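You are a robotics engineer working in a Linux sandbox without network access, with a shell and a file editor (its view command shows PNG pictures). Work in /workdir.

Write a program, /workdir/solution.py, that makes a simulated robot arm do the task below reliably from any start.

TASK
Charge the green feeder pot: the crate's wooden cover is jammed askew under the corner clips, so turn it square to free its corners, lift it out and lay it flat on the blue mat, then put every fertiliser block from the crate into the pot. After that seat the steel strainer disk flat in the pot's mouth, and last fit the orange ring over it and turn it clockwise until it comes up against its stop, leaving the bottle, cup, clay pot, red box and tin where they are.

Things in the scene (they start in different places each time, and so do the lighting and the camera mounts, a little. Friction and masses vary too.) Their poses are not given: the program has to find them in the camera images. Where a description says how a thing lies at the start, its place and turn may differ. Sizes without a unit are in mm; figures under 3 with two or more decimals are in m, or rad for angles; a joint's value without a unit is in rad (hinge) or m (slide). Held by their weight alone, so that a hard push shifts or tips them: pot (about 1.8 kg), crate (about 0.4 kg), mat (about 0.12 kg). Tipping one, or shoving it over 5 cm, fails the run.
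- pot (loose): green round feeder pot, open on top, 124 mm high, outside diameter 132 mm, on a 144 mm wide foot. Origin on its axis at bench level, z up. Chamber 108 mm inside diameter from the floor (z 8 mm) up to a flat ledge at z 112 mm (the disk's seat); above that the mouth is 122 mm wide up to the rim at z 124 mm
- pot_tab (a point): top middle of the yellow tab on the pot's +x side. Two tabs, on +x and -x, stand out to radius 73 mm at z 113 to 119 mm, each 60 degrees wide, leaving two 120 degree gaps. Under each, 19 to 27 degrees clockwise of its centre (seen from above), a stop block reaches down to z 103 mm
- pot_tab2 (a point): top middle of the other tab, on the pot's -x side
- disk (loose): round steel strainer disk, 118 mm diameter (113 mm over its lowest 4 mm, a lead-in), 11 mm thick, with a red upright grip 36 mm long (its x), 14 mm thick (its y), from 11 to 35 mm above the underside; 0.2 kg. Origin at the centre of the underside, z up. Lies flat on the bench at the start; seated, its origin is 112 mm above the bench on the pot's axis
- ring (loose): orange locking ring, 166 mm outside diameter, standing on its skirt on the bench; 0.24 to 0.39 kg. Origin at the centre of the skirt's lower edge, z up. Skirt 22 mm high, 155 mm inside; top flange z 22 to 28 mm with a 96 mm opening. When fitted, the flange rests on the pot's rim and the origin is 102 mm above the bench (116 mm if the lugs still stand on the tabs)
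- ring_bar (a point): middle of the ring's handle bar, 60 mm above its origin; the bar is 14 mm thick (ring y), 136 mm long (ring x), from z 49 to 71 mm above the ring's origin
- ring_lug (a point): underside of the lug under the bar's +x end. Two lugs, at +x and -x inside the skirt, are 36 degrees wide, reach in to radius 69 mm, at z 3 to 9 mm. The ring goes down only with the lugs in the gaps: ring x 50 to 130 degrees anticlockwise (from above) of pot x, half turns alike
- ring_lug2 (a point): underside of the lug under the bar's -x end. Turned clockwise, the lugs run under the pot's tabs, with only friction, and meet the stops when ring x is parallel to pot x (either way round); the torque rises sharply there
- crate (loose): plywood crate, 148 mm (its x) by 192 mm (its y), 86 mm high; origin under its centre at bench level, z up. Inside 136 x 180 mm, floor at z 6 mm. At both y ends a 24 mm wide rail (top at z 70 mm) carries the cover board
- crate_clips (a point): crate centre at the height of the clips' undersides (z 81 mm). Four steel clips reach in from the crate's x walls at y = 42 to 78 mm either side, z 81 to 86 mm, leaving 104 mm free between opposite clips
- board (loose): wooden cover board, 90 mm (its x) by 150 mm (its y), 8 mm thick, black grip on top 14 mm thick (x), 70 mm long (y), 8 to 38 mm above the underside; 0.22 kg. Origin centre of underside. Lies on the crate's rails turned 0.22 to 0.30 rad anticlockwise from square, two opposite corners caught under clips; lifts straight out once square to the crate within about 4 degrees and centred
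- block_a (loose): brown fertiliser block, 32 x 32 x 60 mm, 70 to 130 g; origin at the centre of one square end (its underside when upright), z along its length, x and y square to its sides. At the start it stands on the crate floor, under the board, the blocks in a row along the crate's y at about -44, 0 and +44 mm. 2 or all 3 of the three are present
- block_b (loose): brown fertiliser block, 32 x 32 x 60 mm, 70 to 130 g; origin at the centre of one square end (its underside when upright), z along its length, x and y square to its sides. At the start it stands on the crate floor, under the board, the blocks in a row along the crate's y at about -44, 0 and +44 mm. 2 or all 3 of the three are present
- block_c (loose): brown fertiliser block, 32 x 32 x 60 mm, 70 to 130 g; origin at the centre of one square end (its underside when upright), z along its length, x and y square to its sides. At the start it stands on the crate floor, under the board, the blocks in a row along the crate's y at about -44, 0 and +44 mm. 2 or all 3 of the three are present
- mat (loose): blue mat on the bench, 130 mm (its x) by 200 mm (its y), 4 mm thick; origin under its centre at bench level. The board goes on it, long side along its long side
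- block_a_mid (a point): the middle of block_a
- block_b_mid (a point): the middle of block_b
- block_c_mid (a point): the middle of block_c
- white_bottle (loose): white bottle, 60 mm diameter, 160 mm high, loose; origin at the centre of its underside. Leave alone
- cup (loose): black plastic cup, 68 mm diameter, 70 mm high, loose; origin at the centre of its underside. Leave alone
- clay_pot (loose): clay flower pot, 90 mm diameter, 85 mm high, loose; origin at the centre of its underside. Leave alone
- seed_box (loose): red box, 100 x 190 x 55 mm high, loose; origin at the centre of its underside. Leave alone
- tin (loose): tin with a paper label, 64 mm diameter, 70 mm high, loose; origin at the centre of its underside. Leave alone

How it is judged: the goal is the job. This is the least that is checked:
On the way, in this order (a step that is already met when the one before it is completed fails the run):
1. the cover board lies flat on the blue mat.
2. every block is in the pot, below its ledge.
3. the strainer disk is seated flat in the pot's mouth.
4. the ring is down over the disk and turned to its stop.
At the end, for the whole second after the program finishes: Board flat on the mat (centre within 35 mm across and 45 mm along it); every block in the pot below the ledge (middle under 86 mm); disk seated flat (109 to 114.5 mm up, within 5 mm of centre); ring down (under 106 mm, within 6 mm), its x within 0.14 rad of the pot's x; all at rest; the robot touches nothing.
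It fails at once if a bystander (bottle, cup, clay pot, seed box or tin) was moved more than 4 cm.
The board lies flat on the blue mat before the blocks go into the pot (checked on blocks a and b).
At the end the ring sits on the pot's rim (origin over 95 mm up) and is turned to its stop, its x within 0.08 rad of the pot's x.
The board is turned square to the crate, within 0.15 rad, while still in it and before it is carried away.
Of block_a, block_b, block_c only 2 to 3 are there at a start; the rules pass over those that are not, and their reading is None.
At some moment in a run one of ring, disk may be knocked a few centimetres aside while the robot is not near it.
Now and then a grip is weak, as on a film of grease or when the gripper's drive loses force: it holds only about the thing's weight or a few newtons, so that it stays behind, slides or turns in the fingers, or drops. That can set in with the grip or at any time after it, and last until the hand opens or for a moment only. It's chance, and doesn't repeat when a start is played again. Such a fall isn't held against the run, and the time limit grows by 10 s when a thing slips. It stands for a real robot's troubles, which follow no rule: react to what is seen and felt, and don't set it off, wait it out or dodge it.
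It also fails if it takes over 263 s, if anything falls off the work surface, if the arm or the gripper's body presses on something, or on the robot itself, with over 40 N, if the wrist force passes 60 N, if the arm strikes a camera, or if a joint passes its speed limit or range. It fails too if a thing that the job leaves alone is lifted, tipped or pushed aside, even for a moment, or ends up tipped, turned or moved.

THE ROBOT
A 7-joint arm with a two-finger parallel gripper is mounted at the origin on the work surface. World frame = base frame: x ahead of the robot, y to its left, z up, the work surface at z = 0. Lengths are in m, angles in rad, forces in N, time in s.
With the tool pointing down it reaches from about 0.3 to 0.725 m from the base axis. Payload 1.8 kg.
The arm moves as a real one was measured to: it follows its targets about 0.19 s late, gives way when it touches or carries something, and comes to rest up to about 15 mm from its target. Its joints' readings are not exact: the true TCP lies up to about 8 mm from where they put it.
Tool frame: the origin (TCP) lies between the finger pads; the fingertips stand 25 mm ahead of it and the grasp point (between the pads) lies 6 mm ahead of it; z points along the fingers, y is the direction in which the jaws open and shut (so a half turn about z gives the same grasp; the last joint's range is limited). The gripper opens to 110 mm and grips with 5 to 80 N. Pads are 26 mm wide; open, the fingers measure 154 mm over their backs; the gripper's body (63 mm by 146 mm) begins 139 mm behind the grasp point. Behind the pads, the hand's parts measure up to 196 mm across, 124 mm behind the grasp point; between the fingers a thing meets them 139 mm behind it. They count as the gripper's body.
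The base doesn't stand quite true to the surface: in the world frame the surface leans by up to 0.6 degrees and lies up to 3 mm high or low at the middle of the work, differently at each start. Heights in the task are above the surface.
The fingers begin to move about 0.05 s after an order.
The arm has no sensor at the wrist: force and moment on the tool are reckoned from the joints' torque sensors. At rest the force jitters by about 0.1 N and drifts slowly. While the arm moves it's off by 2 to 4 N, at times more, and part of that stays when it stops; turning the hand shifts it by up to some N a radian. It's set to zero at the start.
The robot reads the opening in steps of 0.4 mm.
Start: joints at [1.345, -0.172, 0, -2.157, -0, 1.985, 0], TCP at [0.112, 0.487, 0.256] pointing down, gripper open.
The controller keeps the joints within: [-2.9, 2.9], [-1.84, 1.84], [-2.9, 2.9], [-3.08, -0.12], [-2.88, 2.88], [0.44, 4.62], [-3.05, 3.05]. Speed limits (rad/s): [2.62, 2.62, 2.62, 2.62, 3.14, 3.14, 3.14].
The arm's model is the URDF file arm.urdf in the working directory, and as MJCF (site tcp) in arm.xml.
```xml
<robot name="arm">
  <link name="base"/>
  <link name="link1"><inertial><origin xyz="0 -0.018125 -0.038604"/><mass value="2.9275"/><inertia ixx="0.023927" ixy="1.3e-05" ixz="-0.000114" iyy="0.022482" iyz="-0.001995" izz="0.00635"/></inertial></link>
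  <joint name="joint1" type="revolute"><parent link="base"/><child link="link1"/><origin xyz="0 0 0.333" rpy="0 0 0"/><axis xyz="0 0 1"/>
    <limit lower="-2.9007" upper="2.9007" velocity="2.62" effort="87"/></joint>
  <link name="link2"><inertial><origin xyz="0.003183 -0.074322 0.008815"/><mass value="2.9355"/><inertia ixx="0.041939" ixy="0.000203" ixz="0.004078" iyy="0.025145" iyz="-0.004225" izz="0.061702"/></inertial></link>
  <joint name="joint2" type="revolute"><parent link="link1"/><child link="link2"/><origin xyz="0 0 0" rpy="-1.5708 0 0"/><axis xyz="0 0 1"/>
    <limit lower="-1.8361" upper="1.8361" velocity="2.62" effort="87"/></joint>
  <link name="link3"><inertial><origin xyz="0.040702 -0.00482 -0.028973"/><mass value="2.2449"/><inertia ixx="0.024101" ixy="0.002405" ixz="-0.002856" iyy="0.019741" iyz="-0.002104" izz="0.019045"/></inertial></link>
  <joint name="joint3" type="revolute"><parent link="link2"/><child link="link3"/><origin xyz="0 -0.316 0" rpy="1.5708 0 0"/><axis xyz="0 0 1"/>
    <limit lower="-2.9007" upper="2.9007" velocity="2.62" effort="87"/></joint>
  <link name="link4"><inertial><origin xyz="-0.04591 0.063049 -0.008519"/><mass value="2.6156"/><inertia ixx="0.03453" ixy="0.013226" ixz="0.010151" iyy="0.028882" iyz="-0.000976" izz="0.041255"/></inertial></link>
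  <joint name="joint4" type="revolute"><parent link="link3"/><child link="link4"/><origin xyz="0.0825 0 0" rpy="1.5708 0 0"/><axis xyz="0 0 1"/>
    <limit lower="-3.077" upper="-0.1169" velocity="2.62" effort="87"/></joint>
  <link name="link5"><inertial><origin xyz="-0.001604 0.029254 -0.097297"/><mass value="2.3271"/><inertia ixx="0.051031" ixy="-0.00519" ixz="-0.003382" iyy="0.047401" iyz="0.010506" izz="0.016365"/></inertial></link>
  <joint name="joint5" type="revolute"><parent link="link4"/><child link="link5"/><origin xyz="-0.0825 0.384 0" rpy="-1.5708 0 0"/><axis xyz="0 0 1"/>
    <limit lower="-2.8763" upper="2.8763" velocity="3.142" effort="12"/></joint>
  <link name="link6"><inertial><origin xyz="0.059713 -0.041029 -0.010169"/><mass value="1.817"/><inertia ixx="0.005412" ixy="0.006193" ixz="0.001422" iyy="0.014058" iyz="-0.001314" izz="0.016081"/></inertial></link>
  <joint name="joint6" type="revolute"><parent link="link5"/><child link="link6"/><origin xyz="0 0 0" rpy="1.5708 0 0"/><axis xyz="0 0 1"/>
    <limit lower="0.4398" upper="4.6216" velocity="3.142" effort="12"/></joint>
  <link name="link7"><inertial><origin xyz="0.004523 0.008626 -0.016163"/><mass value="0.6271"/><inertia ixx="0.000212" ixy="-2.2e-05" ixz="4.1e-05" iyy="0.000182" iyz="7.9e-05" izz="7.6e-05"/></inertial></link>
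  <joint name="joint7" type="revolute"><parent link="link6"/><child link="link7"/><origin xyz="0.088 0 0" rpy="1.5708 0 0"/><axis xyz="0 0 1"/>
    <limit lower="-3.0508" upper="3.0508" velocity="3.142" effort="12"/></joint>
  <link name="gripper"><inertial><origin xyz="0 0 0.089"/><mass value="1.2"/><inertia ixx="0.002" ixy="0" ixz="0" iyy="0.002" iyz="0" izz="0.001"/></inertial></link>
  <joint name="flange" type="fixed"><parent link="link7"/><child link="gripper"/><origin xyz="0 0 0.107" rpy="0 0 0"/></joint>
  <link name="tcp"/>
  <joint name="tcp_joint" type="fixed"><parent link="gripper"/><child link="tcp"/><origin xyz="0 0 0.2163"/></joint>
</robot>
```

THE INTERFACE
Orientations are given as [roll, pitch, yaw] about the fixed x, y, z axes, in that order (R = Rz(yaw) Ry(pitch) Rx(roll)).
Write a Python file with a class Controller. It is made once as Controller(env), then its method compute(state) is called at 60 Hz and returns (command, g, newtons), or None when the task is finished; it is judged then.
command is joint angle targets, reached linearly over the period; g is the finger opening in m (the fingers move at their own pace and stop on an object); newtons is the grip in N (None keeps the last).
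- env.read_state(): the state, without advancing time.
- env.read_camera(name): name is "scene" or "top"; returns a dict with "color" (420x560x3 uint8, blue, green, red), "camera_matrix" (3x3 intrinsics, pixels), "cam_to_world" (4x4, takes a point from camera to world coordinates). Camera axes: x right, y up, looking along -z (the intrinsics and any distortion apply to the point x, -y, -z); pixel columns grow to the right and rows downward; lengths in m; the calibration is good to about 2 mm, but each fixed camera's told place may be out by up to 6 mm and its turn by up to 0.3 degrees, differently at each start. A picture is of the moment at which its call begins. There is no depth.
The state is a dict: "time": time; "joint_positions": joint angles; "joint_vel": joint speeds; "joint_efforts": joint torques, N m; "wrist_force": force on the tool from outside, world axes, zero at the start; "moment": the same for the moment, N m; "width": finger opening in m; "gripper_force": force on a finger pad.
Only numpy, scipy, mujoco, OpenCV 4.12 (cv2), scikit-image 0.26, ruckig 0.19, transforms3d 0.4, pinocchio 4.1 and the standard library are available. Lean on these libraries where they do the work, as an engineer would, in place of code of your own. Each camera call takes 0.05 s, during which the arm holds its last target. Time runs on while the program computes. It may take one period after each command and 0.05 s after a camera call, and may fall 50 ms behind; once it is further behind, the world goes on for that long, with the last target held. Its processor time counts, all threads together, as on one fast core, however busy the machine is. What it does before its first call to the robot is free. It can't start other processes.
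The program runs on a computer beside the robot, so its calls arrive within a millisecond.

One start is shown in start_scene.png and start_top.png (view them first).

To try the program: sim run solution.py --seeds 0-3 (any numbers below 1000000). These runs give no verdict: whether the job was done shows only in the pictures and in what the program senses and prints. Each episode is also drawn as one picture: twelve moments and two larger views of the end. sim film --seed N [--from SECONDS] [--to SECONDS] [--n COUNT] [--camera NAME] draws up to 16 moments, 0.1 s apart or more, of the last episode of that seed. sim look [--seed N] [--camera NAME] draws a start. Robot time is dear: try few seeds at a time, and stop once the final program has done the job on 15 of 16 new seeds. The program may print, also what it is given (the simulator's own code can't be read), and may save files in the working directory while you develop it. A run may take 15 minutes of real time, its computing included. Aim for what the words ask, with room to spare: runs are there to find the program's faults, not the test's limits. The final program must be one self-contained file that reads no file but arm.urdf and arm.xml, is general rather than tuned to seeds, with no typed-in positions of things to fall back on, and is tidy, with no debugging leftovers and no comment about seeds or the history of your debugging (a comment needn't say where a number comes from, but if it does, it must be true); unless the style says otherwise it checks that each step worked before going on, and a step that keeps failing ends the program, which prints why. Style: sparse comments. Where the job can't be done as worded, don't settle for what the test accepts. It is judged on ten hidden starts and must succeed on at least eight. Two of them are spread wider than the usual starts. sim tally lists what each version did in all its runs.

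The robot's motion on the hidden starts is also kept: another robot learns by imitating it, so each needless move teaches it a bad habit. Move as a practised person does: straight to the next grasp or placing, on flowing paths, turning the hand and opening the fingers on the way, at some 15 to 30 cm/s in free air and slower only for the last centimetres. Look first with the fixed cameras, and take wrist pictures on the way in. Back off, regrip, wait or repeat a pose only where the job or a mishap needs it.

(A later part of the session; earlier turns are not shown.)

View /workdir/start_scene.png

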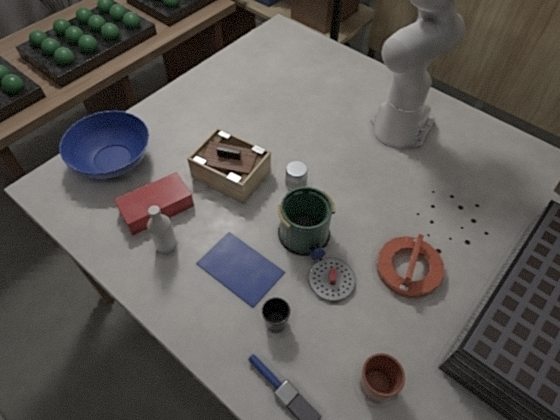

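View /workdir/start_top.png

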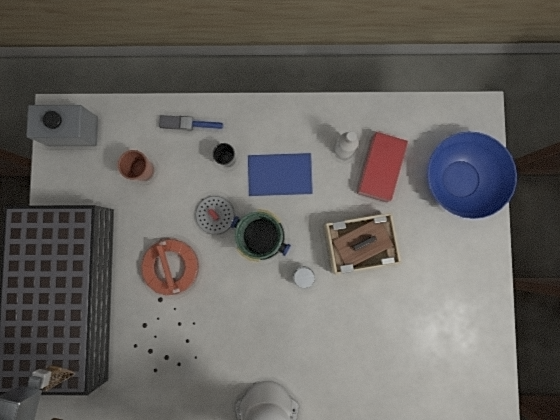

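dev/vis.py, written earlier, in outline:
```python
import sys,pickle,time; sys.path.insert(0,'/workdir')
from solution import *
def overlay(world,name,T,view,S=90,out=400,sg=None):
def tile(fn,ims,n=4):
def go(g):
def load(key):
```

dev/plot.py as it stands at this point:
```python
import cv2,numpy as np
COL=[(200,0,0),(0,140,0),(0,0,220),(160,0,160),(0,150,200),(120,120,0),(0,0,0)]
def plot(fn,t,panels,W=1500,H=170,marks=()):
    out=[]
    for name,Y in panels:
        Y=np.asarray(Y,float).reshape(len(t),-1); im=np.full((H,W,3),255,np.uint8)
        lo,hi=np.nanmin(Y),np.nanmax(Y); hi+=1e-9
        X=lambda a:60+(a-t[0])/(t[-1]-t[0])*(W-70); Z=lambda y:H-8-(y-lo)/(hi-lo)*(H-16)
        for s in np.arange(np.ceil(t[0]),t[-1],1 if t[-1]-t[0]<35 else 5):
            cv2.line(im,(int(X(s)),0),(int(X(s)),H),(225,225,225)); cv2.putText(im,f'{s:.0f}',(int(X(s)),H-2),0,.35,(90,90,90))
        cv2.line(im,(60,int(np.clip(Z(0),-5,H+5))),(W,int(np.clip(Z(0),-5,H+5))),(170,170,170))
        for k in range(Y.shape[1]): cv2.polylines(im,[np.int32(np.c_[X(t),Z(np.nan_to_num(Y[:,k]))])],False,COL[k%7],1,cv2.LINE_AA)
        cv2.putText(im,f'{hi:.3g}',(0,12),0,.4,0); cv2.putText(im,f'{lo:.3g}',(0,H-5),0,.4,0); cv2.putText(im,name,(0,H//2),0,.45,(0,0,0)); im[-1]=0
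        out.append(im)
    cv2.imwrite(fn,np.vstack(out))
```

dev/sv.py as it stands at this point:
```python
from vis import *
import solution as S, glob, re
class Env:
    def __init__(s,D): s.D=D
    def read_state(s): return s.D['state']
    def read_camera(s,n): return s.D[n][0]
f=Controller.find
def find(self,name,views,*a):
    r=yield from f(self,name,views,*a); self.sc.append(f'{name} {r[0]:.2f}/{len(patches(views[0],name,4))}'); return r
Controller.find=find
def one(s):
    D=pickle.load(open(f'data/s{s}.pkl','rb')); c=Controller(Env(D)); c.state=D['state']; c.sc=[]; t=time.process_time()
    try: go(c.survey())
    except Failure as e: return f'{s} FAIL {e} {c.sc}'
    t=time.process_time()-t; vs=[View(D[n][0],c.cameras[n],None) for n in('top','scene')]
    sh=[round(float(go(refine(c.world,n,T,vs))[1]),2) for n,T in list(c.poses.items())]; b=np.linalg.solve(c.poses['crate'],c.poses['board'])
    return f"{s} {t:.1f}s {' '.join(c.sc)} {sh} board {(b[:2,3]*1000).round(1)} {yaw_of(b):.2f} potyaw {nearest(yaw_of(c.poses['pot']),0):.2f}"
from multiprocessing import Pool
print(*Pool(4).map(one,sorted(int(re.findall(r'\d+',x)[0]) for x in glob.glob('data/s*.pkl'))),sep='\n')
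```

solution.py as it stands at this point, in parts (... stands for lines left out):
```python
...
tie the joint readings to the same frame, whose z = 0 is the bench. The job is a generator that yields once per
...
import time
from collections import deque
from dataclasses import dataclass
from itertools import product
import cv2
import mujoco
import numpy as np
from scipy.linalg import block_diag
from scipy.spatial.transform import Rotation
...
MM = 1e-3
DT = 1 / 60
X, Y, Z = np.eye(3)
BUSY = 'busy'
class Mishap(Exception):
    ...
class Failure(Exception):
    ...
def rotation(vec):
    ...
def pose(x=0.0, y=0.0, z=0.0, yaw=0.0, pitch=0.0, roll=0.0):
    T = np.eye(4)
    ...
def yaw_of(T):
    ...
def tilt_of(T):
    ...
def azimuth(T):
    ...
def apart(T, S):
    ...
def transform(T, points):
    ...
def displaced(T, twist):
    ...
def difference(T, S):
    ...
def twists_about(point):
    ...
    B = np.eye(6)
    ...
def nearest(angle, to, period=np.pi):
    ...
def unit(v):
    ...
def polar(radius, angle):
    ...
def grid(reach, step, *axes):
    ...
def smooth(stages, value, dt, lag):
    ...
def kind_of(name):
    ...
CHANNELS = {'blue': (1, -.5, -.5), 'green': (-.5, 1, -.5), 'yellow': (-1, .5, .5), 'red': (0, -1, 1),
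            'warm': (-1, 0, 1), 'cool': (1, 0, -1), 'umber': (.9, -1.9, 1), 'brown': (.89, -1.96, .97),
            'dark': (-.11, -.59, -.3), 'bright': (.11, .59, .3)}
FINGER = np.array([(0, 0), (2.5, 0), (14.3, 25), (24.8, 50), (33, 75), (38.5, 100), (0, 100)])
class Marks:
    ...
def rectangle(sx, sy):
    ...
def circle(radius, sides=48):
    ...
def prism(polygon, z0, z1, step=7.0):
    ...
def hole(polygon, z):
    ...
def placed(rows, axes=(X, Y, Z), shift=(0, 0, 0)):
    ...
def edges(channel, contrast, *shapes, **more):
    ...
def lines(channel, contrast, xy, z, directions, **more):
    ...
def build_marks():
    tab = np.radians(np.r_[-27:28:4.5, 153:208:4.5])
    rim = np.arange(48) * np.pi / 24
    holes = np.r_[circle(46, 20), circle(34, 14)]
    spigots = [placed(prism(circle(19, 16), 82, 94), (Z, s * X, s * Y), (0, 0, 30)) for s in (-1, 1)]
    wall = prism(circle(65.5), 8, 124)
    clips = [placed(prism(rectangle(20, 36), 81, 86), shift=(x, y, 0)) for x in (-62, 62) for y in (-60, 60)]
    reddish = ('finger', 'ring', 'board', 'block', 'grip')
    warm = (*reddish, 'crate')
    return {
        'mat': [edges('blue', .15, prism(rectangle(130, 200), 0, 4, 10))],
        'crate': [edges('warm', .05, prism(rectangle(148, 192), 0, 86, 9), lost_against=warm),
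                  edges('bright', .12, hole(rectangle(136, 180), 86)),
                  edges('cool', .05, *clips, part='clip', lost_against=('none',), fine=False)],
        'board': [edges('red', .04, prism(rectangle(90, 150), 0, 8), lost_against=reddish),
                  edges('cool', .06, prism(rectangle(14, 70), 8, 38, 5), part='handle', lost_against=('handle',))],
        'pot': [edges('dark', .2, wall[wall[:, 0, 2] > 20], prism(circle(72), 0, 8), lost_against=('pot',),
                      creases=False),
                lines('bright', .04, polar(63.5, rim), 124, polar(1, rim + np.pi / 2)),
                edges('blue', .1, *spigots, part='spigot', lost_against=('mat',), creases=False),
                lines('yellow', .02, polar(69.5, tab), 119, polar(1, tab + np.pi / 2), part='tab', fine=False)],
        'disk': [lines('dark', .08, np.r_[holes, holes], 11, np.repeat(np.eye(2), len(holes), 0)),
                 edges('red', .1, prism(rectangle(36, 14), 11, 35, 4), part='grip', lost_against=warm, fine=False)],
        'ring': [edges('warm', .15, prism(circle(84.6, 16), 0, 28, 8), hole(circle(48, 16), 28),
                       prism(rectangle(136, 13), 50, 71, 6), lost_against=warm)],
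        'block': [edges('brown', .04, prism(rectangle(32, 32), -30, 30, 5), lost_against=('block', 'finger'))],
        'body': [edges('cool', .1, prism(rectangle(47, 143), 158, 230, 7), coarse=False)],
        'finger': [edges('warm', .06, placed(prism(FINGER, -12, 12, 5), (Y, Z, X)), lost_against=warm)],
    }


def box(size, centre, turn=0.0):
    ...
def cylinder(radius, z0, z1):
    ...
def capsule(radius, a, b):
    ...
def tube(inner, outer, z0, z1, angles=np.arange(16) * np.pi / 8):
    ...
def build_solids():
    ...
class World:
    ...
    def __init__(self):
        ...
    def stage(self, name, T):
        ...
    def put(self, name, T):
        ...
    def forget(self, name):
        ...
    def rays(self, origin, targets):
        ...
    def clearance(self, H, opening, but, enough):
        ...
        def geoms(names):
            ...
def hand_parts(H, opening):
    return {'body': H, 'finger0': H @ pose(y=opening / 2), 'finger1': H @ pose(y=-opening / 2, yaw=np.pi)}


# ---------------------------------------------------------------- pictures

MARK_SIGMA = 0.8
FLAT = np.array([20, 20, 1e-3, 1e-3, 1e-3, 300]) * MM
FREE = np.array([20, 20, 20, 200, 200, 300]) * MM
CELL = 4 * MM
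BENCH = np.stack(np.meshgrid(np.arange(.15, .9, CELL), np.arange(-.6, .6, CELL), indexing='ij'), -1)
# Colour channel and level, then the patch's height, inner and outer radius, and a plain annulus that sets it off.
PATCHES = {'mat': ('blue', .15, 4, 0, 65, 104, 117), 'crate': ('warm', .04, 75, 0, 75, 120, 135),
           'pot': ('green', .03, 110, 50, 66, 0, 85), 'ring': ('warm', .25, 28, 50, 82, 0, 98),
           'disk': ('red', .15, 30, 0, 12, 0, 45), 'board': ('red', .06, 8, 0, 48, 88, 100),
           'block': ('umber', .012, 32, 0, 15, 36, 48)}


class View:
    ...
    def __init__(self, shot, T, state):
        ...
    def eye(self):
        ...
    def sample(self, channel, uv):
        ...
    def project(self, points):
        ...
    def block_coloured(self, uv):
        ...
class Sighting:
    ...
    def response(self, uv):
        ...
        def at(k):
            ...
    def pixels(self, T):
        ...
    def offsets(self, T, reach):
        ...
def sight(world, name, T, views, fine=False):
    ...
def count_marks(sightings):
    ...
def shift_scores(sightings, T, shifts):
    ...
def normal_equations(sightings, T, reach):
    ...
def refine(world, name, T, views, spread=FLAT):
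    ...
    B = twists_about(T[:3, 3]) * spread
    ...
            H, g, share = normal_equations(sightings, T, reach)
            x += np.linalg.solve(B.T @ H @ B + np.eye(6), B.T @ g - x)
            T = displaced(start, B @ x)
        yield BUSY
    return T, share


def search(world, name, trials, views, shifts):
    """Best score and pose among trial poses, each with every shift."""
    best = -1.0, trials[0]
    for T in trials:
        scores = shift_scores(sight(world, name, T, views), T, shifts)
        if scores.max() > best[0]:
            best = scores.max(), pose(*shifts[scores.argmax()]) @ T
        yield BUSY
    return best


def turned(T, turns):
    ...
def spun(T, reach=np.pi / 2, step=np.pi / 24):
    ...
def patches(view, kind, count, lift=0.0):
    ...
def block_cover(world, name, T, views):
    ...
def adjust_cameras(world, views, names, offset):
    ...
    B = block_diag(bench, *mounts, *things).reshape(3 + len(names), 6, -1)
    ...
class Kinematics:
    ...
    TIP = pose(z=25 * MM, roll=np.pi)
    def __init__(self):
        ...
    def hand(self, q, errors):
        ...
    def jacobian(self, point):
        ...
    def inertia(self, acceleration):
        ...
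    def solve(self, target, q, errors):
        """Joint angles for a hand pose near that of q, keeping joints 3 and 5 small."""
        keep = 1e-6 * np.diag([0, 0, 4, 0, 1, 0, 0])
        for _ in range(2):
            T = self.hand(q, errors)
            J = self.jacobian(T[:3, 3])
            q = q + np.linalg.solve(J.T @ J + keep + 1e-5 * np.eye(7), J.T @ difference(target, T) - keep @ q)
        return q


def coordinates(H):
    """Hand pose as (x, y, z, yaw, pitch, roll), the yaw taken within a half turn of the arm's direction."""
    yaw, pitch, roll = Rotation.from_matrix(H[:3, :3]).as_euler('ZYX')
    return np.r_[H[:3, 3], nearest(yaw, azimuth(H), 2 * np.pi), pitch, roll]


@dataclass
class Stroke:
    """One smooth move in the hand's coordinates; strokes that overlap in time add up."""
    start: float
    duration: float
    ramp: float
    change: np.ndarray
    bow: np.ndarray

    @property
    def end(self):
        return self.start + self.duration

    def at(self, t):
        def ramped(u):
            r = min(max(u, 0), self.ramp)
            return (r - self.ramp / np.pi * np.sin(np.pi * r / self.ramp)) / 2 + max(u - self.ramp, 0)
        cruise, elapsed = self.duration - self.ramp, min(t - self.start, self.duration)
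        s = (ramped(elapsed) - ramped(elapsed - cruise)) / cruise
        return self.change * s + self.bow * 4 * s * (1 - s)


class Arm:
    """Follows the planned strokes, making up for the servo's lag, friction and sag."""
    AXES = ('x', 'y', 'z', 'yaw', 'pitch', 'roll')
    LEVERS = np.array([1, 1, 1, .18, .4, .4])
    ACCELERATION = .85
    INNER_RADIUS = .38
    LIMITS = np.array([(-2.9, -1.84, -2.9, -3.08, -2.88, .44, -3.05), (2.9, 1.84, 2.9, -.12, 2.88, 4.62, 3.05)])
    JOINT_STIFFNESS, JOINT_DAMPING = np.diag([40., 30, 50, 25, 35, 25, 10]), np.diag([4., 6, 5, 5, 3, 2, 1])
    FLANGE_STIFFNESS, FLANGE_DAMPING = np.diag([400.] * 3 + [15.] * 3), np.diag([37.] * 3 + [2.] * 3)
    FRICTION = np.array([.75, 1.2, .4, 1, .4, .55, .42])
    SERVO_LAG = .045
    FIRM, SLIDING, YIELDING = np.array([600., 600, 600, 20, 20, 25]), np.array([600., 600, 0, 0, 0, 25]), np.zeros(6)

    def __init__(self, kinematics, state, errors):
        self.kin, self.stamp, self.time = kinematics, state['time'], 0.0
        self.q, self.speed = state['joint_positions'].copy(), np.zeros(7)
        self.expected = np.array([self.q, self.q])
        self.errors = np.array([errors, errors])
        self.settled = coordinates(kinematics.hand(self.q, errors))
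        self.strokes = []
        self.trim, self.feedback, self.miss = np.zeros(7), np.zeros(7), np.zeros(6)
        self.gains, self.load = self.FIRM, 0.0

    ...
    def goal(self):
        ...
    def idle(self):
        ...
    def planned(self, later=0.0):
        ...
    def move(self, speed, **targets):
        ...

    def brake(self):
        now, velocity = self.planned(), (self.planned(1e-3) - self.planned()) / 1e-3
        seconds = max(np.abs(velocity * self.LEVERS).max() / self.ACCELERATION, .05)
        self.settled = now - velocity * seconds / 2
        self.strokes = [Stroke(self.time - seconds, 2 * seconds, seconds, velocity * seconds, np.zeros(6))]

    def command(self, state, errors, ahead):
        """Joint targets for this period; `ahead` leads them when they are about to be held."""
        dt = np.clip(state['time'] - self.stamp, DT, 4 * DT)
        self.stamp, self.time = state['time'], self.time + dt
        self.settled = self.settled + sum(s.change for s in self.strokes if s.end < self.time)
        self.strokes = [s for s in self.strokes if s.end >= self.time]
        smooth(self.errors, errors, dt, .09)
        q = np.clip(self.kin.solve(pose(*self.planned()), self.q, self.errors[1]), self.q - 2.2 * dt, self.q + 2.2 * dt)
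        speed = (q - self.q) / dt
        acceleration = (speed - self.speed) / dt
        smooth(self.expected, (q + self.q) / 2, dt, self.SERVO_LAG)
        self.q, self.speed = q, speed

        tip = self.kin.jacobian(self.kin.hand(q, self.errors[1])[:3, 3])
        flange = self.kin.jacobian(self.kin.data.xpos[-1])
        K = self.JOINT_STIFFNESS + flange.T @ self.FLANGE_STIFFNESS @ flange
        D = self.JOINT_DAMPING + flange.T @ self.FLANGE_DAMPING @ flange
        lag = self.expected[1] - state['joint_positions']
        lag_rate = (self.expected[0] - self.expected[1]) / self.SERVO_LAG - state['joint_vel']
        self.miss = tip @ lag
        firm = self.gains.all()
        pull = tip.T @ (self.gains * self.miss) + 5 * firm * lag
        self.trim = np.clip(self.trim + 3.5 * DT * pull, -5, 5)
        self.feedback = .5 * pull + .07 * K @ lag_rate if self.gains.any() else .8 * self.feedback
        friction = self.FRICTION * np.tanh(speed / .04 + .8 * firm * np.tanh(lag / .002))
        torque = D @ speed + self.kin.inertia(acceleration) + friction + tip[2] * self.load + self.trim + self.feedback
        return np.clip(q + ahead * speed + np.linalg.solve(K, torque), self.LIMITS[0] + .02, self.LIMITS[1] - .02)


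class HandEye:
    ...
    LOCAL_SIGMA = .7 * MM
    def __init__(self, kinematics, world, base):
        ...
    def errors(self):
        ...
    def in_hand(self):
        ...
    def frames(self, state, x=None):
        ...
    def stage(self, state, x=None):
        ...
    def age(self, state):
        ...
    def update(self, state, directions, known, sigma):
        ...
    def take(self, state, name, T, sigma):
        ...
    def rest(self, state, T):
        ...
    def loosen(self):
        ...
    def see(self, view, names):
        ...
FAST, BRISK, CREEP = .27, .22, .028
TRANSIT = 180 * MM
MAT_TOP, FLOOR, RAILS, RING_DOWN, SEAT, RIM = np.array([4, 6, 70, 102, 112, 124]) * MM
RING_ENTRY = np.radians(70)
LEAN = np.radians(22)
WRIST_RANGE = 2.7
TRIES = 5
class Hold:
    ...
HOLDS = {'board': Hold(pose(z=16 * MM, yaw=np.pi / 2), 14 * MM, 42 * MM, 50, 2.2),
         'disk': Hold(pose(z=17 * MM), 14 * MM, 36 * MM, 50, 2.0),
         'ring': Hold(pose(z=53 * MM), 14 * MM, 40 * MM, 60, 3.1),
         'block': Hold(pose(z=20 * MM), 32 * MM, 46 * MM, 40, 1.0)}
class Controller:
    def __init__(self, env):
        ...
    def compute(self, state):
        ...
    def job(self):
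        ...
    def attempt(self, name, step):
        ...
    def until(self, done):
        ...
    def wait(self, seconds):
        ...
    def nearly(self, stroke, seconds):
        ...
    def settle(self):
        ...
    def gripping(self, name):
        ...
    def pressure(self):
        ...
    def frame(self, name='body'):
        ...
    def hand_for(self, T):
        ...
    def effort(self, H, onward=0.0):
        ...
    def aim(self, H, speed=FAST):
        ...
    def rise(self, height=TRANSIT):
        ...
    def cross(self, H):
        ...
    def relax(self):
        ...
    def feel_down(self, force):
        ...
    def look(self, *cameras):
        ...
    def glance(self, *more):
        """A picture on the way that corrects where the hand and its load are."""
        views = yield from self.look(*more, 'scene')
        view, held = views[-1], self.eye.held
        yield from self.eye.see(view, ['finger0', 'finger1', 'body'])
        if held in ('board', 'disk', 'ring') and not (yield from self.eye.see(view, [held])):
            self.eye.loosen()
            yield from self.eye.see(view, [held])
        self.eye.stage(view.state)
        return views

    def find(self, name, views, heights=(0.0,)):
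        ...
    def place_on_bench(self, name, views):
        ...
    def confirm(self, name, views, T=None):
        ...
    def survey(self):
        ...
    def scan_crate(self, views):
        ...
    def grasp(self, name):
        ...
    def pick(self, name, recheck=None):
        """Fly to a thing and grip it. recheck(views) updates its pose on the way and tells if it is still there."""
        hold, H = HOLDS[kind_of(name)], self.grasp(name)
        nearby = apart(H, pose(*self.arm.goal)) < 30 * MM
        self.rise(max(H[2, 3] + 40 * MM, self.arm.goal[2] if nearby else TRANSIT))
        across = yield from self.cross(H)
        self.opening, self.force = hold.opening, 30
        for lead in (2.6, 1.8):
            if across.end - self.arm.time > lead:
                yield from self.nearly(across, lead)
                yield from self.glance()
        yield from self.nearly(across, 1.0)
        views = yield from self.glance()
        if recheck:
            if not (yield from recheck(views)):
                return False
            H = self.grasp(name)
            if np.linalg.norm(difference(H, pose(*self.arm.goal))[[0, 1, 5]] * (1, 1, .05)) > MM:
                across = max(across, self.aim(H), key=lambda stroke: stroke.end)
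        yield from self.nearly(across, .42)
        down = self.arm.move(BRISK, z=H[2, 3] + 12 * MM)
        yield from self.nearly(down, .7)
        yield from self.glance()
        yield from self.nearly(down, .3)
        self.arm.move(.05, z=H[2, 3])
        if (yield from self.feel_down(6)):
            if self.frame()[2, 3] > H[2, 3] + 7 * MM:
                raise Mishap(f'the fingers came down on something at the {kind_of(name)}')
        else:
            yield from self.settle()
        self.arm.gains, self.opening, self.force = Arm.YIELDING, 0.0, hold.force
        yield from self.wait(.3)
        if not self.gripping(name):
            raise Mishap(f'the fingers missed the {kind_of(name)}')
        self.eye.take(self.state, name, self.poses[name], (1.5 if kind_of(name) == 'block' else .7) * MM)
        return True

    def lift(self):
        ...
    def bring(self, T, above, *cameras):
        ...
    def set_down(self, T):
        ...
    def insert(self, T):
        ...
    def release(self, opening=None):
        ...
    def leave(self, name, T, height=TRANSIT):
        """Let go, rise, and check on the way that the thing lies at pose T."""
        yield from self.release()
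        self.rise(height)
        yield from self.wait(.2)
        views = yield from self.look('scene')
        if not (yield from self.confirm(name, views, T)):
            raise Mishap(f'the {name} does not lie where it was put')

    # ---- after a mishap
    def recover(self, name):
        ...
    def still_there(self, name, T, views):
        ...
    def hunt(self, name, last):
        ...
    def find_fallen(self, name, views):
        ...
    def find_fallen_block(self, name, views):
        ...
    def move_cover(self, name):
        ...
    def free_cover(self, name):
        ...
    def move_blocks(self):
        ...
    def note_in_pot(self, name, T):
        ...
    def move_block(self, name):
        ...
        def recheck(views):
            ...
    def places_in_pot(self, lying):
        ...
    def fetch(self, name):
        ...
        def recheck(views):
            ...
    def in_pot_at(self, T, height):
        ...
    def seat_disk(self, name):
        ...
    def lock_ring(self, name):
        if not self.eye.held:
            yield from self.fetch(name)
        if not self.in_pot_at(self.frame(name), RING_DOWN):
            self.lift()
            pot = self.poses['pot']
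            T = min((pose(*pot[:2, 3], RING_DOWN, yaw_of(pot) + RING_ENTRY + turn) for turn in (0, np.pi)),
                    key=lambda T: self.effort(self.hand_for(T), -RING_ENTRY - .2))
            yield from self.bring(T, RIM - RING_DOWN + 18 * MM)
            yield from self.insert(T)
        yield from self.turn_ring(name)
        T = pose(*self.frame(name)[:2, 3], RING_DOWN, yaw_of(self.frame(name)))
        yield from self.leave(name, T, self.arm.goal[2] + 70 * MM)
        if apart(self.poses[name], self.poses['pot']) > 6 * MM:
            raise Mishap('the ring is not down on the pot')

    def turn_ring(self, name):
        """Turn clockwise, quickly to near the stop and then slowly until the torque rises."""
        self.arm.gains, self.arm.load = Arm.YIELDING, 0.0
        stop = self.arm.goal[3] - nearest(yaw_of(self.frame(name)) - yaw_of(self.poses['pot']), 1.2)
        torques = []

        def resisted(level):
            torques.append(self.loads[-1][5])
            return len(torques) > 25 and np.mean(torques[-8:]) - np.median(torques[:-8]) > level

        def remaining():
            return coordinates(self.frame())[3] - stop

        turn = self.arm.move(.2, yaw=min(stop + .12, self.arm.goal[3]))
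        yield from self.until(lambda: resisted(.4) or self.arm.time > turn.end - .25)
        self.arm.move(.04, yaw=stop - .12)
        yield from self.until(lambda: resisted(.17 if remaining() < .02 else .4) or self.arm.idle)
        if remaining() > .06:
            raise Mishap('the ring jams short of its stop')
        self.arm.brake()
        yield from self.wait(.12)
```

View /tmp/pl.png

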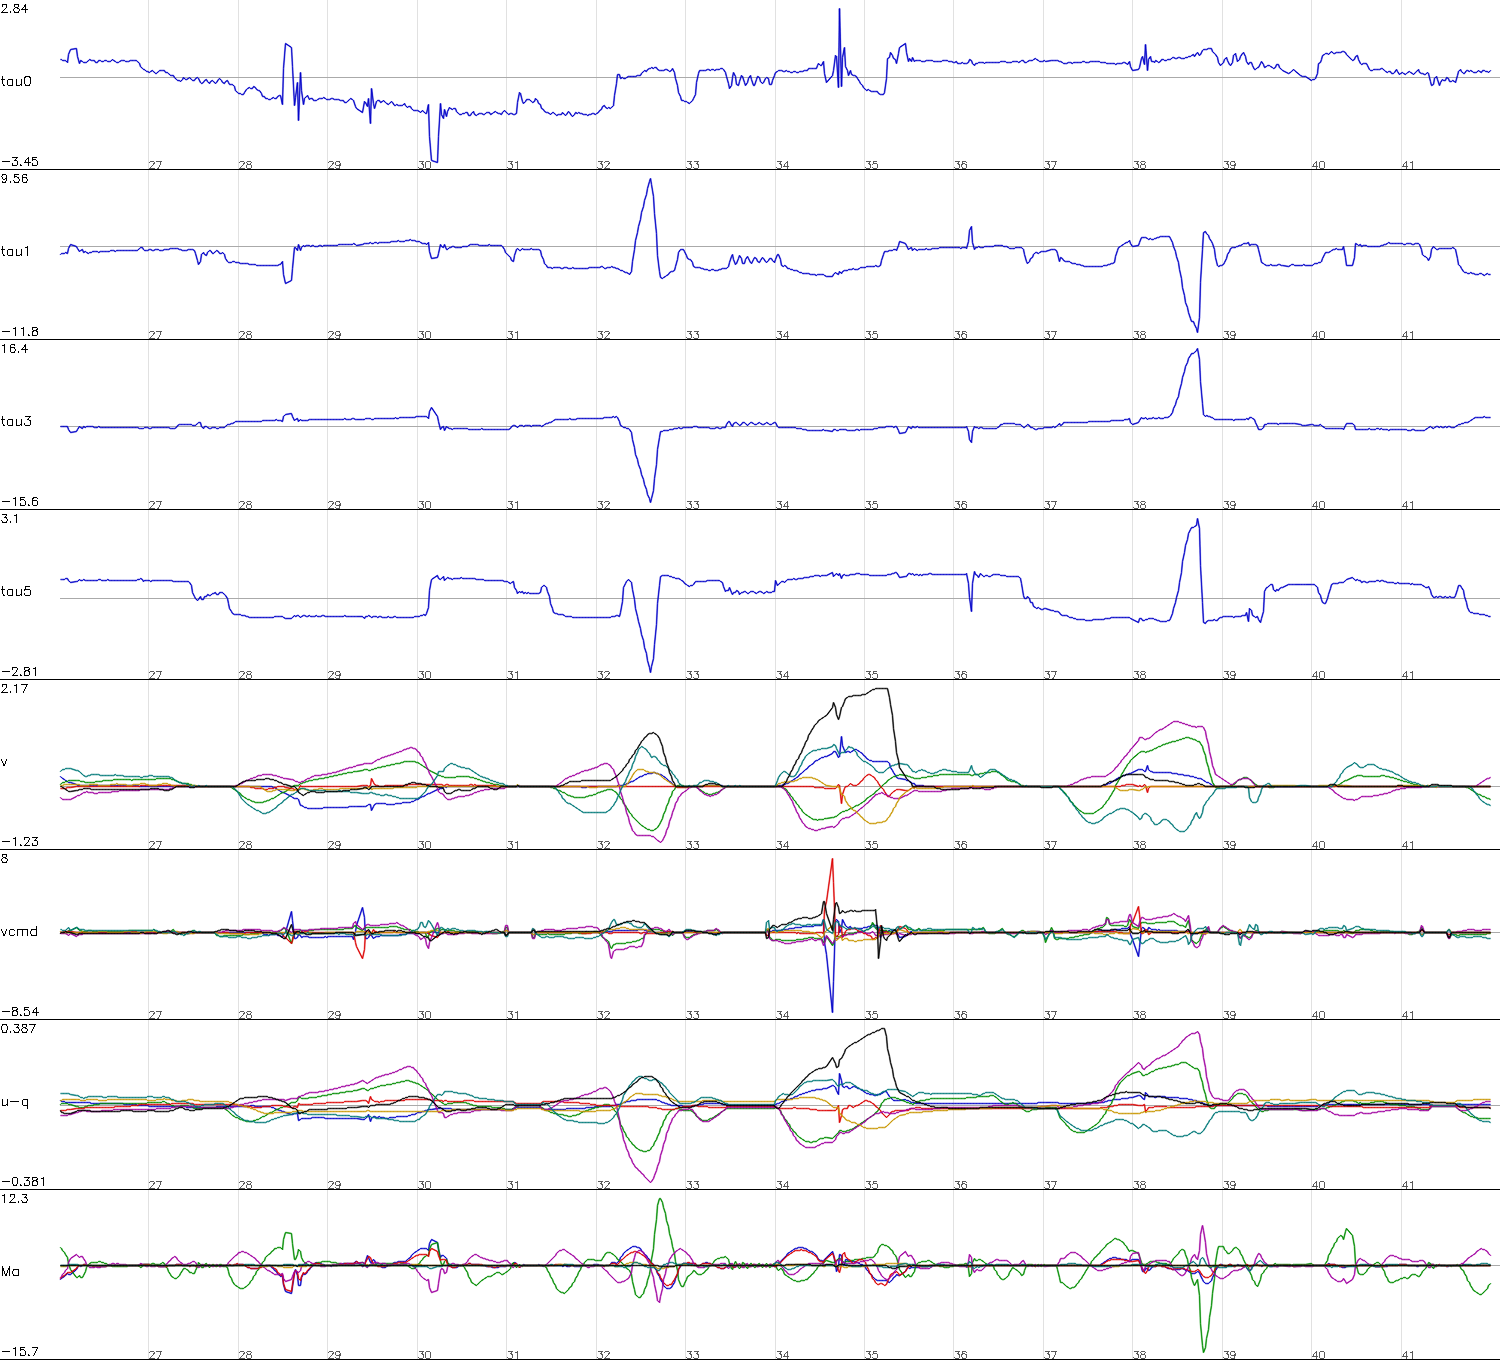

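```bash
cd /workdir; cat > dev/t10.py <<'E'
from vis import *; from plot import plot
w=World(); ims=[]; P=[]
for key in sys.argv[1:]:
    R=load(key); L=R['L'][-260:-40]; v=R['V'][-1]; pot=v['poses']['pot']; e=restore(w,v)
    rem=np.array([nearest(yaw_of(l['hand'])-yaw_of(pot),.6) for l in L])
    P.append((key,np.c_[np.minimum(rem,.4),[-l['miss'][5]*25 for l in L],[l['moment'][2] for l in L]]))
    T,sh=go(refine(w,'pot',pot,[v['view']])); Tr,sr=go(refine(w,'ring',v['poses']['ring'],[v['view']]))
    print(key,'pot turn',yaw_of(T)-yaw_of(pot),sh,(T-pot)[:2,3]*1000,'ring-pot0',nearest(yaw_of(Tr)-yaw_of(pot),0),'hand',rem[-1],sr,(Tr-pot)[:2,3]*1000)
    ims.append(overlay(w,'pot',T,v['view'],100))
plot('/tmp/pl.png',np.arange(220)/60,P,H=220,W=1200); tile('/tmp/o.png',ims)
E
python dev/t10.py 484414 494268 474283
```

View /tmp/pl.png

View /tmp/o.png

```text
484414 pot turn -0.03155738434321716 0.8571428571428571 [-0.698 -0.281] ring-pot0 -0.047467792727720504 hand -0.06026349802015862 0.7823529411764706 [0.59  0.453]
494268 pot turn 0.01908522709698196 0.7714285714285715 [-0.391  0.19 ] ring-pot0 -0.11162620201856965 hand -0.11680133299200501 0.7630057803468208 [ 1.113 -1.561]
474283 pot turn -0.05405557162457175 0.9090909090909091 [-1.031 -0.222] ring-pot0 -0.04751747784024296 hand -0.11299974557871617 0.8035714285714286 [-1.33   1.404]
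```

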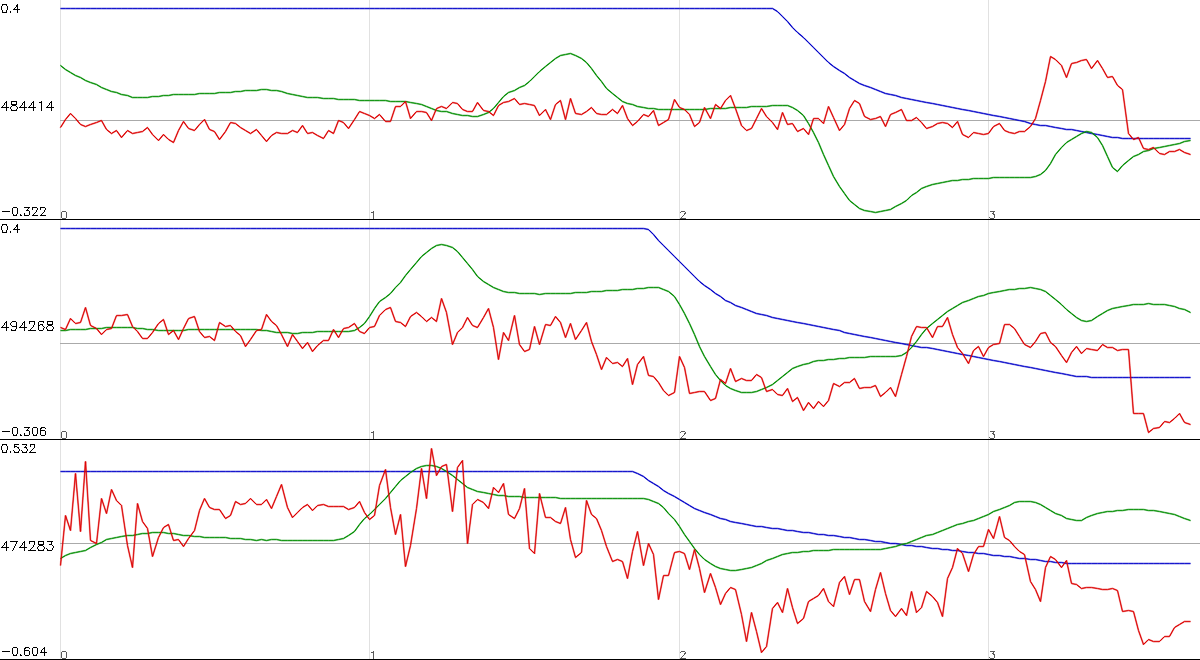

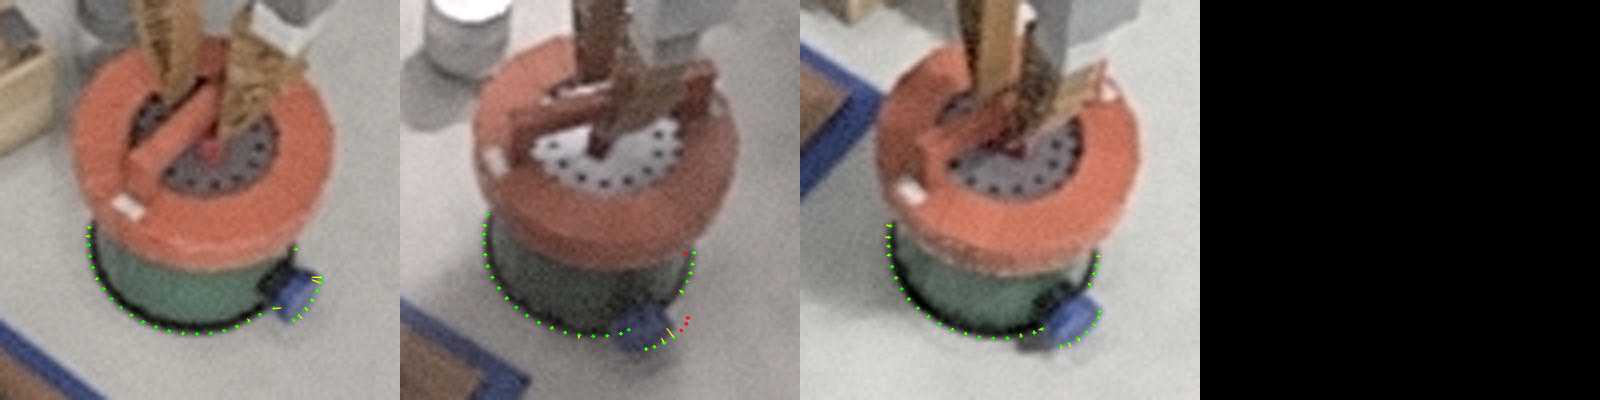

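```bash
cd /workdir; python - <<'E'
s=open('solution.py').read()
def rep(a,b):
    global s
    assert s.count(a)==1,(s.count(a),a); s=s.replace(a,b)
rep("polar(1, rim + np.pi / 2)),","polar(1, rim + np.pi / 2), coarse=False),")
rep("'pot': ('green', .03,","'pot': ('green', .022,")
rep("'ring': ('warm', .25,","'ring': ('warm', .2,"); rep("'disk': ('red', .15,","'disk': ('red', .12,"); rep("'board': ('red', .06,","'board': ('red', .05,")
rep('''        keep = 1e-6 * np.diag([0, 0, 4, 0, 1, 0, 0])
        for _ in range(2):
            T = self.hand(q, errors)
            J = self.jacobian(T[:3, 3])
            q = q + np.linalg.solve(J.T @ J + keep + 1e-5 * np.eye(7), J.T @ difference(target, T) - keep @ q)
''','''        keep = 3e-5 * np.diag([0, 0, 6, 0, 1, 0, 0])
        for _ in range(3):
            T = self.hand(q, errors)
            J, e = self.jacobian(T[:3, 3]), difference(target, T)
            q = q + np.linalg.solve(J.T @ J + keep + (1e-7 + e[:3] @ e[:3]) * np.eye(7), J.T @ e - keep @ q)
''')
rep('''    SERVO_LAG = .045
''','''    SERVO_LAG = .045
    EASY_SPEEDS = np.array([1, .85, .85, .9, 1.1, 1.2, 1.8])
''')
rep('''        self.strokes = []
        self.trim''','''        self.strokes, self.pace, self.plan_speed = [], np.ones(2)[:, None], np.zeros((2, 7))
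        self.trim''')
rep('''        self.stamp, self.time = state['time'], self.time + dt
''','''        pace = self.pace[1, 0]
        self.stamp, self.time = state['time'], self.time + pace * dt
''')
rep('''        q = np.clip(self.kin.solve(pose(*self.planned()), self.q, self.errors[1]), self.q - 2.2 * dt, self.q + 2.2 * dt)
        speed = (q - self.q) / dt
        acceleration = (speed - self.speed) / dt
''','''        step = self.kin.solve(pose(*self.planned()), self.q, self.errors[1]) - self.q
        speed = step / max(dt, np.abs(step).max() / 2.3)
        q, acceleration = self.q + speed * dt, (speed - self.speed) * 2 / (dt + self.dt)
        self.slow_for(speed / pace, dt)
''')
rep("        self.q, self.speed = q, speed\n","        self.q, self.speed, self.dt = q, speed, dt\n")
rep("self.kin, self.stamp, self.time = kinematics, state['time'], 0.0","self.kin, self.stamp, self.time, self.dt = kinematics, state['time'], 0.0, DT")
rep('''    def command(self, state''','''    def slow_for(self, speed, dt):
        """Slow the plan's clock where it would drive a joint faster than the servo follows well."""
        smooth(self.plan_speed, speed, dt, .04)
        soon = np.abs(speed + 4 * (self.plan_speed[0] - self.plan_speed[1]))
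        smooth(self.pace, 1 / np.clip((soon / self.EASY_SPEEDS).max(), 1, 4), dt, .1)

    def command(self, state''')
rep('''def search(world, name, trials, views, shifts):''','''def search(world, name, trials, views, shifts, fine=False):''')
rep("scores = shift_scores(sight(world, name, T, views), T, shifts)","scores = shift_scores(sight(world, name, T, views, fine), T, shifts)")
rep("""        if held in ('board', 'disk', 'ring') and not""","""        if held and not""")
rep("(1.5 if kind_of(name) == 'block' else .7)","(3 if kind_of(name) == 'block' else .7)")
a=s.index("        T = pose(*self.frame(name)[:2, 3], RING_DOWN")
s=s[:a]+'''        T = pose(*self.frame(name)[:2, 3], RING_DOWN, yaw_of(self.frame(name)))
        views = yield from self.leave(name, T, self.arm.goal[2] + 70 * MM)
        self.world.put(name, (yield from refine(self.world, name, T, views))[0])
        yield from self.follow_pot(views)
        if apart(self.poses[name], self.poses['pot']) > 6 * MM or self.left_to_turn(self.poses[name]) > .08:
            raise Mishap('the ring is not down and at its stop')

    def left_to_turn(self, ring):
        return nearest(yaw_of(ring) - yaw_of(self.poses['pot']), 1.2)

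    def follow_pot(self, views):
        """The pot turns with the ring if that is driven against the stop or drags."""
        _, T = yield from search(self.world, 'pot', spun(self.poses['pot'], .4, .02), views, np.zeros((1, 3)))
        self.world.put('pot', T)

    def turn_ring(self, name):
        """Turn clockwise, quickly to near the stop and then slowly until the wrist is held back."""
        self.arm.gains, self.arm.load = Arm.YIELDING, 0.0
        for _ in range(3):
            stop = coordinates(self.frame())[3] - self.left_to_turn(self.frame(name))
            if self.arm.goal[3] > stop + .25:
                yield from self.nearly(self.arm.move(.2, yaw=stop + .15), .25)
            self.arm.move(.04, yaw=stop - .12)
            yield from self.until(lambda: self.left_to_turn(self.frame(name)) < .05 or self.arm.idle)
            free = self.arm.miss[5]
            yield from self.until(lambda: self.arm.miss[5] < free - .0045 or self.arm.idle)
            felt = not self.arm.idle
            self.arm.brake()
            yield from self.wait(.12)
            if felt and self.left_to_turn(self.frame(name)) < .01:
                return
            yield from self.follow_pot((yield from self.glance()))
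            if self.left_to_turn(self.frame(name)) < .03:
                return
        raise Mishap('the ring jams short of its stop')
'''
rep('''            raise Mishap(f'the {name} does not lie where it was put')
''','''            raise Mishap(f'the {name} does not lie where it was put')
        return views
''')
open('solution.py','w').write(s)
E
cat > dev/t11.py <<'E'
from vis import *
w=World()
for key in sys.argv[1:]:
    R=load(key); v=R['V'][-1]; pot=v['poses']['pot']; e=restore(w,v)
    _,T=go(search(w,'pot',spun(pot,.4,.02),[v['view']],np.zeros((1,3)))); Tr,sr=go(refine(w,'ring',v['poses']['ring'],[v['view']]))
    print(key,'pot turn',yaw_of(T)-yaw_of(pot),'ring-pot0',nearest(yaw_of(Tr)-yaw_of(pot),0))
    o=[]
    for v in R['V'][2::4]:
        if v['cam']=='scene' and v['state']['time']<R['V'][-1]['state']['time']-5:
            e=restore(w,v); w.forget('ring'); w.put('ring',pose(*pot[:2,3],RING_DOWN)); _,T=go(search(w,'pot',spun(pot,.4,.02),[v['view']],np.zeros((1,3)))); o.append(yaw_of(T)-yaw_of(pot))
    print(np.array(o))
    # blocks
    C=R['poses']['crate']
    for v in R['V']:
        if not v['eye'] or v['eye'][2]=='board' and v['state']['time']<7.5 or v['state']['time']<7: continue
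        e=restore(w,v); V=v['view']; o=[]
        for n,T0 in v['poses'].items():
            if n.startswith('block') and n!=e.held:
                y=nearest(0,np.linalg.solve(C,T0)[1,3],.044); S=C@pose(0,y,.036); w.put(n,S); c0=block_cover(w,n,S,[V])
                if c0 is None: w.put(n,T0); continue
                sc,T=go(search(w,n,spun(S,.1,.1),[V],grid(.006,.0015),True)); T,sh=go(refine(w,n,T,[V],FLAT/6)); off=np.linalg.solve(S,T)
                pts=S[:3,3]+Z*.03+grid(.008,.004); uv=V.project(pts)[0]; 
                o.append(f"{n} cov {c0:.2f} um {np.median(V.sample('umber',uv)/V.sample('bright',uv)):.3f} {(off[:2,3]*1000).round(1)} {yaw_of(off):.2f} s{sc:.2f} {sh:.2f}"); w.put(n,T0)
        if o: print('  ',v['cam'],round(v['state']['time'],1),' | '.join(o))
E
python dev/t11.py 484414 494268 474283; python dev/sv.py | cut -c1-75
```

```text
484414 pot turn -0.06 ring-pot0 -0.04868873832986176
[0. 0. 0. 0. 0. 0. 0.]
   top 9.8 block0 cov 1.00 um 0.082 [-1.  -1.9] 0.01 s0.73 0.77 | block1 cov 0.00 um -0.041 [-5.2 -4.1] -0.09 s0.39 0.54 | block2 cov 0.96 um 0.069 [-4.7  2.3] -0.01 s0.78 0.85
   scene 10.9 block2 cov 1.00 um 0.057 [5.6 2.1] -0.10 s0.55 0.75
   scene 11.7 block0 cov 1.00 um 0.122 [-1.2 -4.5] -0.10 s0.78 0.76 | block2 cov 1.00 um 0.103 [-3.8  3.1] 0.09 s0.77 0.76
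   scene 13.5 block2 cov 1.00 um 0.112 [-4.   2.3] -0.10 s0.78 0.76
   scene 14.3 block2 cov 1.00 um 0.093 [-3.9  2.1] -0.10 s0.79 0.76
   scene 15.1 block2 cov 1.00 um 0.096 [-4.6  2.4] 0.09 s0.78 0.76
   scene 17.9 block2 cov 1.00 um 0.093 [-4.   2.3] -0.10 s0.78 0.81
   scene 18.8 block2 cov 1.00 um 0.110 [-3.8  2.2] -0.10 s0.79 0.81
494268 pot turn -0.12 ring-pot0 -0.11227156878216249
[-0.04 -0.02 -0.02 -0.06 -0.02 -0.06 -0.06  0.   -0.06]
   top 10.9 block0 cov 1.00 um 0.046 [-0.6 -6.1] -0.09 s0.68 0.63 | block1 cov 0.92 um 0.046 [4.6 5.1] -0.00 s0.55 0.68 | block2 cov 0.96 um 0.039 [2.9 4.7] -0.08 s0.55 0.70
   scene 10.9 block0 cov 0.72 um 0.026 [-2.6 -5.8] 0.02 s0.70 0.66 | block1 cov 0.48 um 0.019 [ 3.2 -0.9] 0.09 s0.74 0.78 | block2 cov 0.64 um 0.026 [-1.4 -1.3] 0.10 s0.72 0.69
   scene 11.6 block0 cov 0.92 um 0.030 [-2.7  0.1] 0.09 s0.70 0.71 | block1 cov 0.56 um 0.023 [5.7 0.1] 0.10 s0.75 0.78 | block2 cov 0.68 um 0.026 [-0.7 -1.2] 0.10 s0.72 0.61
   scene 12.4 block0 cov 1.00 um 0.040 [-2.6  0.7] 0.09 s0.70 0.71
   scene 13.2 block0 cov 0.92 um 0.040 [-2.3 -6.2] 0.02 s0.69 0.67 | block1 cov 0.68 um 0.029 [ 2.8 -1.6] 0.09 s0.73 0.81 | block2 cov 0.72 um 0.029 [-1.1 -0.7] 0.09 s0.67 0.64
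   scene 15.0 block1 cov 0.60 um 0.021 [1.5 0.8] 0.09 s0.74 0.74 | block2 cov 0.72 um 0.029 [-0.5  0.1] 0.01 s0.71 0.77
   scene 16.5 block1 cov 0.56 um 0.023 [4.4 3.6] -0.03 s0.71 0.65 | block2 cov 0.68 um 0.026 [-0.9 -1. ] 0.11 s0.69 0.67
   scene 17.3 block1 cov 0.28 um 0.006 [4.9 4.4] -0.02 s0.69 0.55 | block2 cov 0.00 um 0.001 [0.5 2.9] -0.09 s0.69 0.73
   scene 19.7 block1 cov 0.60 um 0.027 [1. 1.] -0.01 s0.70 0.74 | block2 cov 0.76 um 0.032 [0.1 0.6] -0.01 s0.67 0.74
   scene 20.5 block1 cov 0.72 um 0.031 [1.  0.8] -0.01 s0.70 0.73 | block2 cov 0.76 um 0.033 [-0.5 -1.3] 0.10 s0.69 0.64
   scene 22.1 block1 cov 0.68 um 0.027 [1.4 0.9] 0.09 s0.75 0.74 | block2 cov 0.72 um 0.027 [-0.6  0.3] 0.00 s0.72 0.89
   scene 23.9 block2 cov 0.96 um 0.040 [0.3 3.1] 0.00 s0.70 0.82
   scene 25.3 block2 cov 0.64 um 0.030 [-0.6  2.4] -0.01 s0.73 0.86
   scene 26.1 block2 cov 0.64 um 0.031 [-0.9  2.2] -0.00 s0.72 0.83
   scene 28.5 block2 cov 0.68 um 0.029 [-0.5  2.6] -0.01 s0.74 0.89
   scene 29.3 block2 cov 0.56 um 0.021 [-0.5  2.3] -0.00 s0.74 0.89
   scene 30.2 block2 cov 0.68 um 0.032 [-0.9  2.5] 0.00 s0.72 0.83
474283 pot turn -0.06 ring-pot0 -0.04769552563429169
[ 0.02  0.02  0.02  0.02  0.02  0.02 -0.24  0.02]
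   top 9.4 block0 cov 0.00 um 0.003 [8.8 3.6] 0.10 s0.58 0.62 | block1 cov 1.00 um 0.085 [-0.3 -0.9] -0.10 s0.65 0.78 | block2 cov 1.00 um 0.085 [-1.  -4.8] -0.00 s0.56 0.78
   scene 9.5 block1 cov 1.00 um 0.070 [-1.8  2.8] 0.11 s0.61 0.68 | block2 cov 1.00 um 0.073 [-0.  -0.6] -0.09 s0.68 0.66
   scene 10.0 block1 cov 1.00 um 0.096 [-2.2  1.6] -0.11 s0.75 0.87 | block2 cov 1.00 um 0.092 [-0.7 -0.4] 0.01 s0.67 0.77
   scene 10.9 block1 cov 1.00 um 0.074 [-1.7  2.1] -0.11 s0.75 0.87 | block2 cov 1.00 um 0.075 [1.  0.3] -0.10 s0.65 0.69
   scene 12.7 block2 cov 1.00 um 0.091 [0.  1.7] 0.10 s0.75 0.86
   scene 13.6 block2 cov 1.00 um 0.079 [-0.4  1.7] -0.10 s0.74 0.85
   scene 14.4 block2 cov 1.00 um 0.054 [-1.5  1.7] -0.00 s0.72 0.81
   scene 18.1 block2 cov 1.00 um 0.097 [-1.1  1.6] 0.08 s0.72 0.83
0 2.1s pot 0.76/1 mat 0.79/4 ring 0.85/1 disk 0.89/4 crate 0.88/4 [0.59, 0.
1 1.7s pot 0.75/1 mat 0.77/4 ring 0.83/1 disk 0.87/4 crate 0.89/4 [0.67, 0.
2 1.3s pot 0.78/1 mat 0.71/4 ring 0.77/1 disk 0.89/4 crate 0.84/4 [0.61, 0.
3 1.3s pot 0.75/1 mat 0.71/4 ring 0.81/2 disk 0.84/4 crate 0.80/4 [0.66, 0.
4 1.8s pot 0.74/1 mat 0.72/4 ring 0.82/1 disk 0.83/4 crate 0.83/4 [0.66, 0.
5 1.8s pot 0.73/1 mat 0.71/4 ring 0.80/2 disk 0.75/4 crate 0.90/4 [0.64, 0.
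6 1.2s pot 0.69/1 mat 0.60/4 ring 0.84/2 disk 0.77/4 crate 0.84/4 [0.6, 0.9
7 1.6s pot 0.79/1 mat 0.77/4 ring 0.79/2 disk 0.73/4 crate 0.82/4 [0.67, 0.
8 2.2s pot 0.74/1 mat 0.71/4 ring 0.80/2 disk 0.86/4 crate 0.72/4 [0.67, 0.
9 2.3s pot 0.71/1 mat 0.74/4 ring 0.80/2 disk 0.89/4 crate 0.87/4 [0.65, 0.
10 1.3s pot 0.74/1 mat 0.76/4 ring 0.71/1 disk 0.64/4 crate 0.88/4 [0.66, 0
11 1.3s pot 0.72/1 mat 0.76/4 ring 0.72/1 disk 0.81/4 crate 0.77/4 [0.6, 0.
12 1.9s pot 0.63/1 mat 0.78/4 ring 0.83/1 disk 0.80/4 crate 0.83/4 [0.54, 0
13 2.4s pot 0.73/1 mat 0.71/4 ring 0.76/1 disk 0.88/4 crate 0.86/4 [0.65, 0
14 1.4s pot 0.76/1 mat 0.72/4 ring 0.81/2 disk 0.83/4 crate 0.79/4 [0.66, 0
15 1.0s pot 0.73/1 mat 0.71/4 ring 0.77/1 disk 0.78/4 crate 0.83/4 [0.65, 0
16 1.6s pot 0.71/1 mat 0.79/4 ring 0.82/1 disk 0.88/4 crate 0.89/4 [0.61, 0
17 1.8s pot 0.68/1 mat 0.64/4 ring 0.75/1 disk 0.81/4 crate 0.81/4 [0.62, 0
18 1.3s pot 0.76/1 mat 0.77/4 ring 0.84/2 disk 0.87/4 crate 0.89/4 [0.57, 0
19 1.8s pot 0.67/1 mat 0.71/4 ring 0.79/1 disk 0.86/4 crate 0.87/4 [0.64, 0
20 2.2s pot 0.77/1 mat 0.76/4 ring 0.78/1 disk 0.81/4 crate 0.84/4 [0.6, 0.
21 1.9s pot 0.65/1 mat 0.63/4 ring 0.78/2 disk 0.77/4 crate 0.81/4 [0.59, 0
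22 2.0s pot 0.81/1 mat 0.78/4 ring 0.81/2 disk 0.80/4 crate 0.86/4 [0.68, 0
23 1.6s pot 0.68/1 mat 0.73/4 ring 0.82/2 disk 0.88/4 crate 0.86/4 [0.62, 0
```

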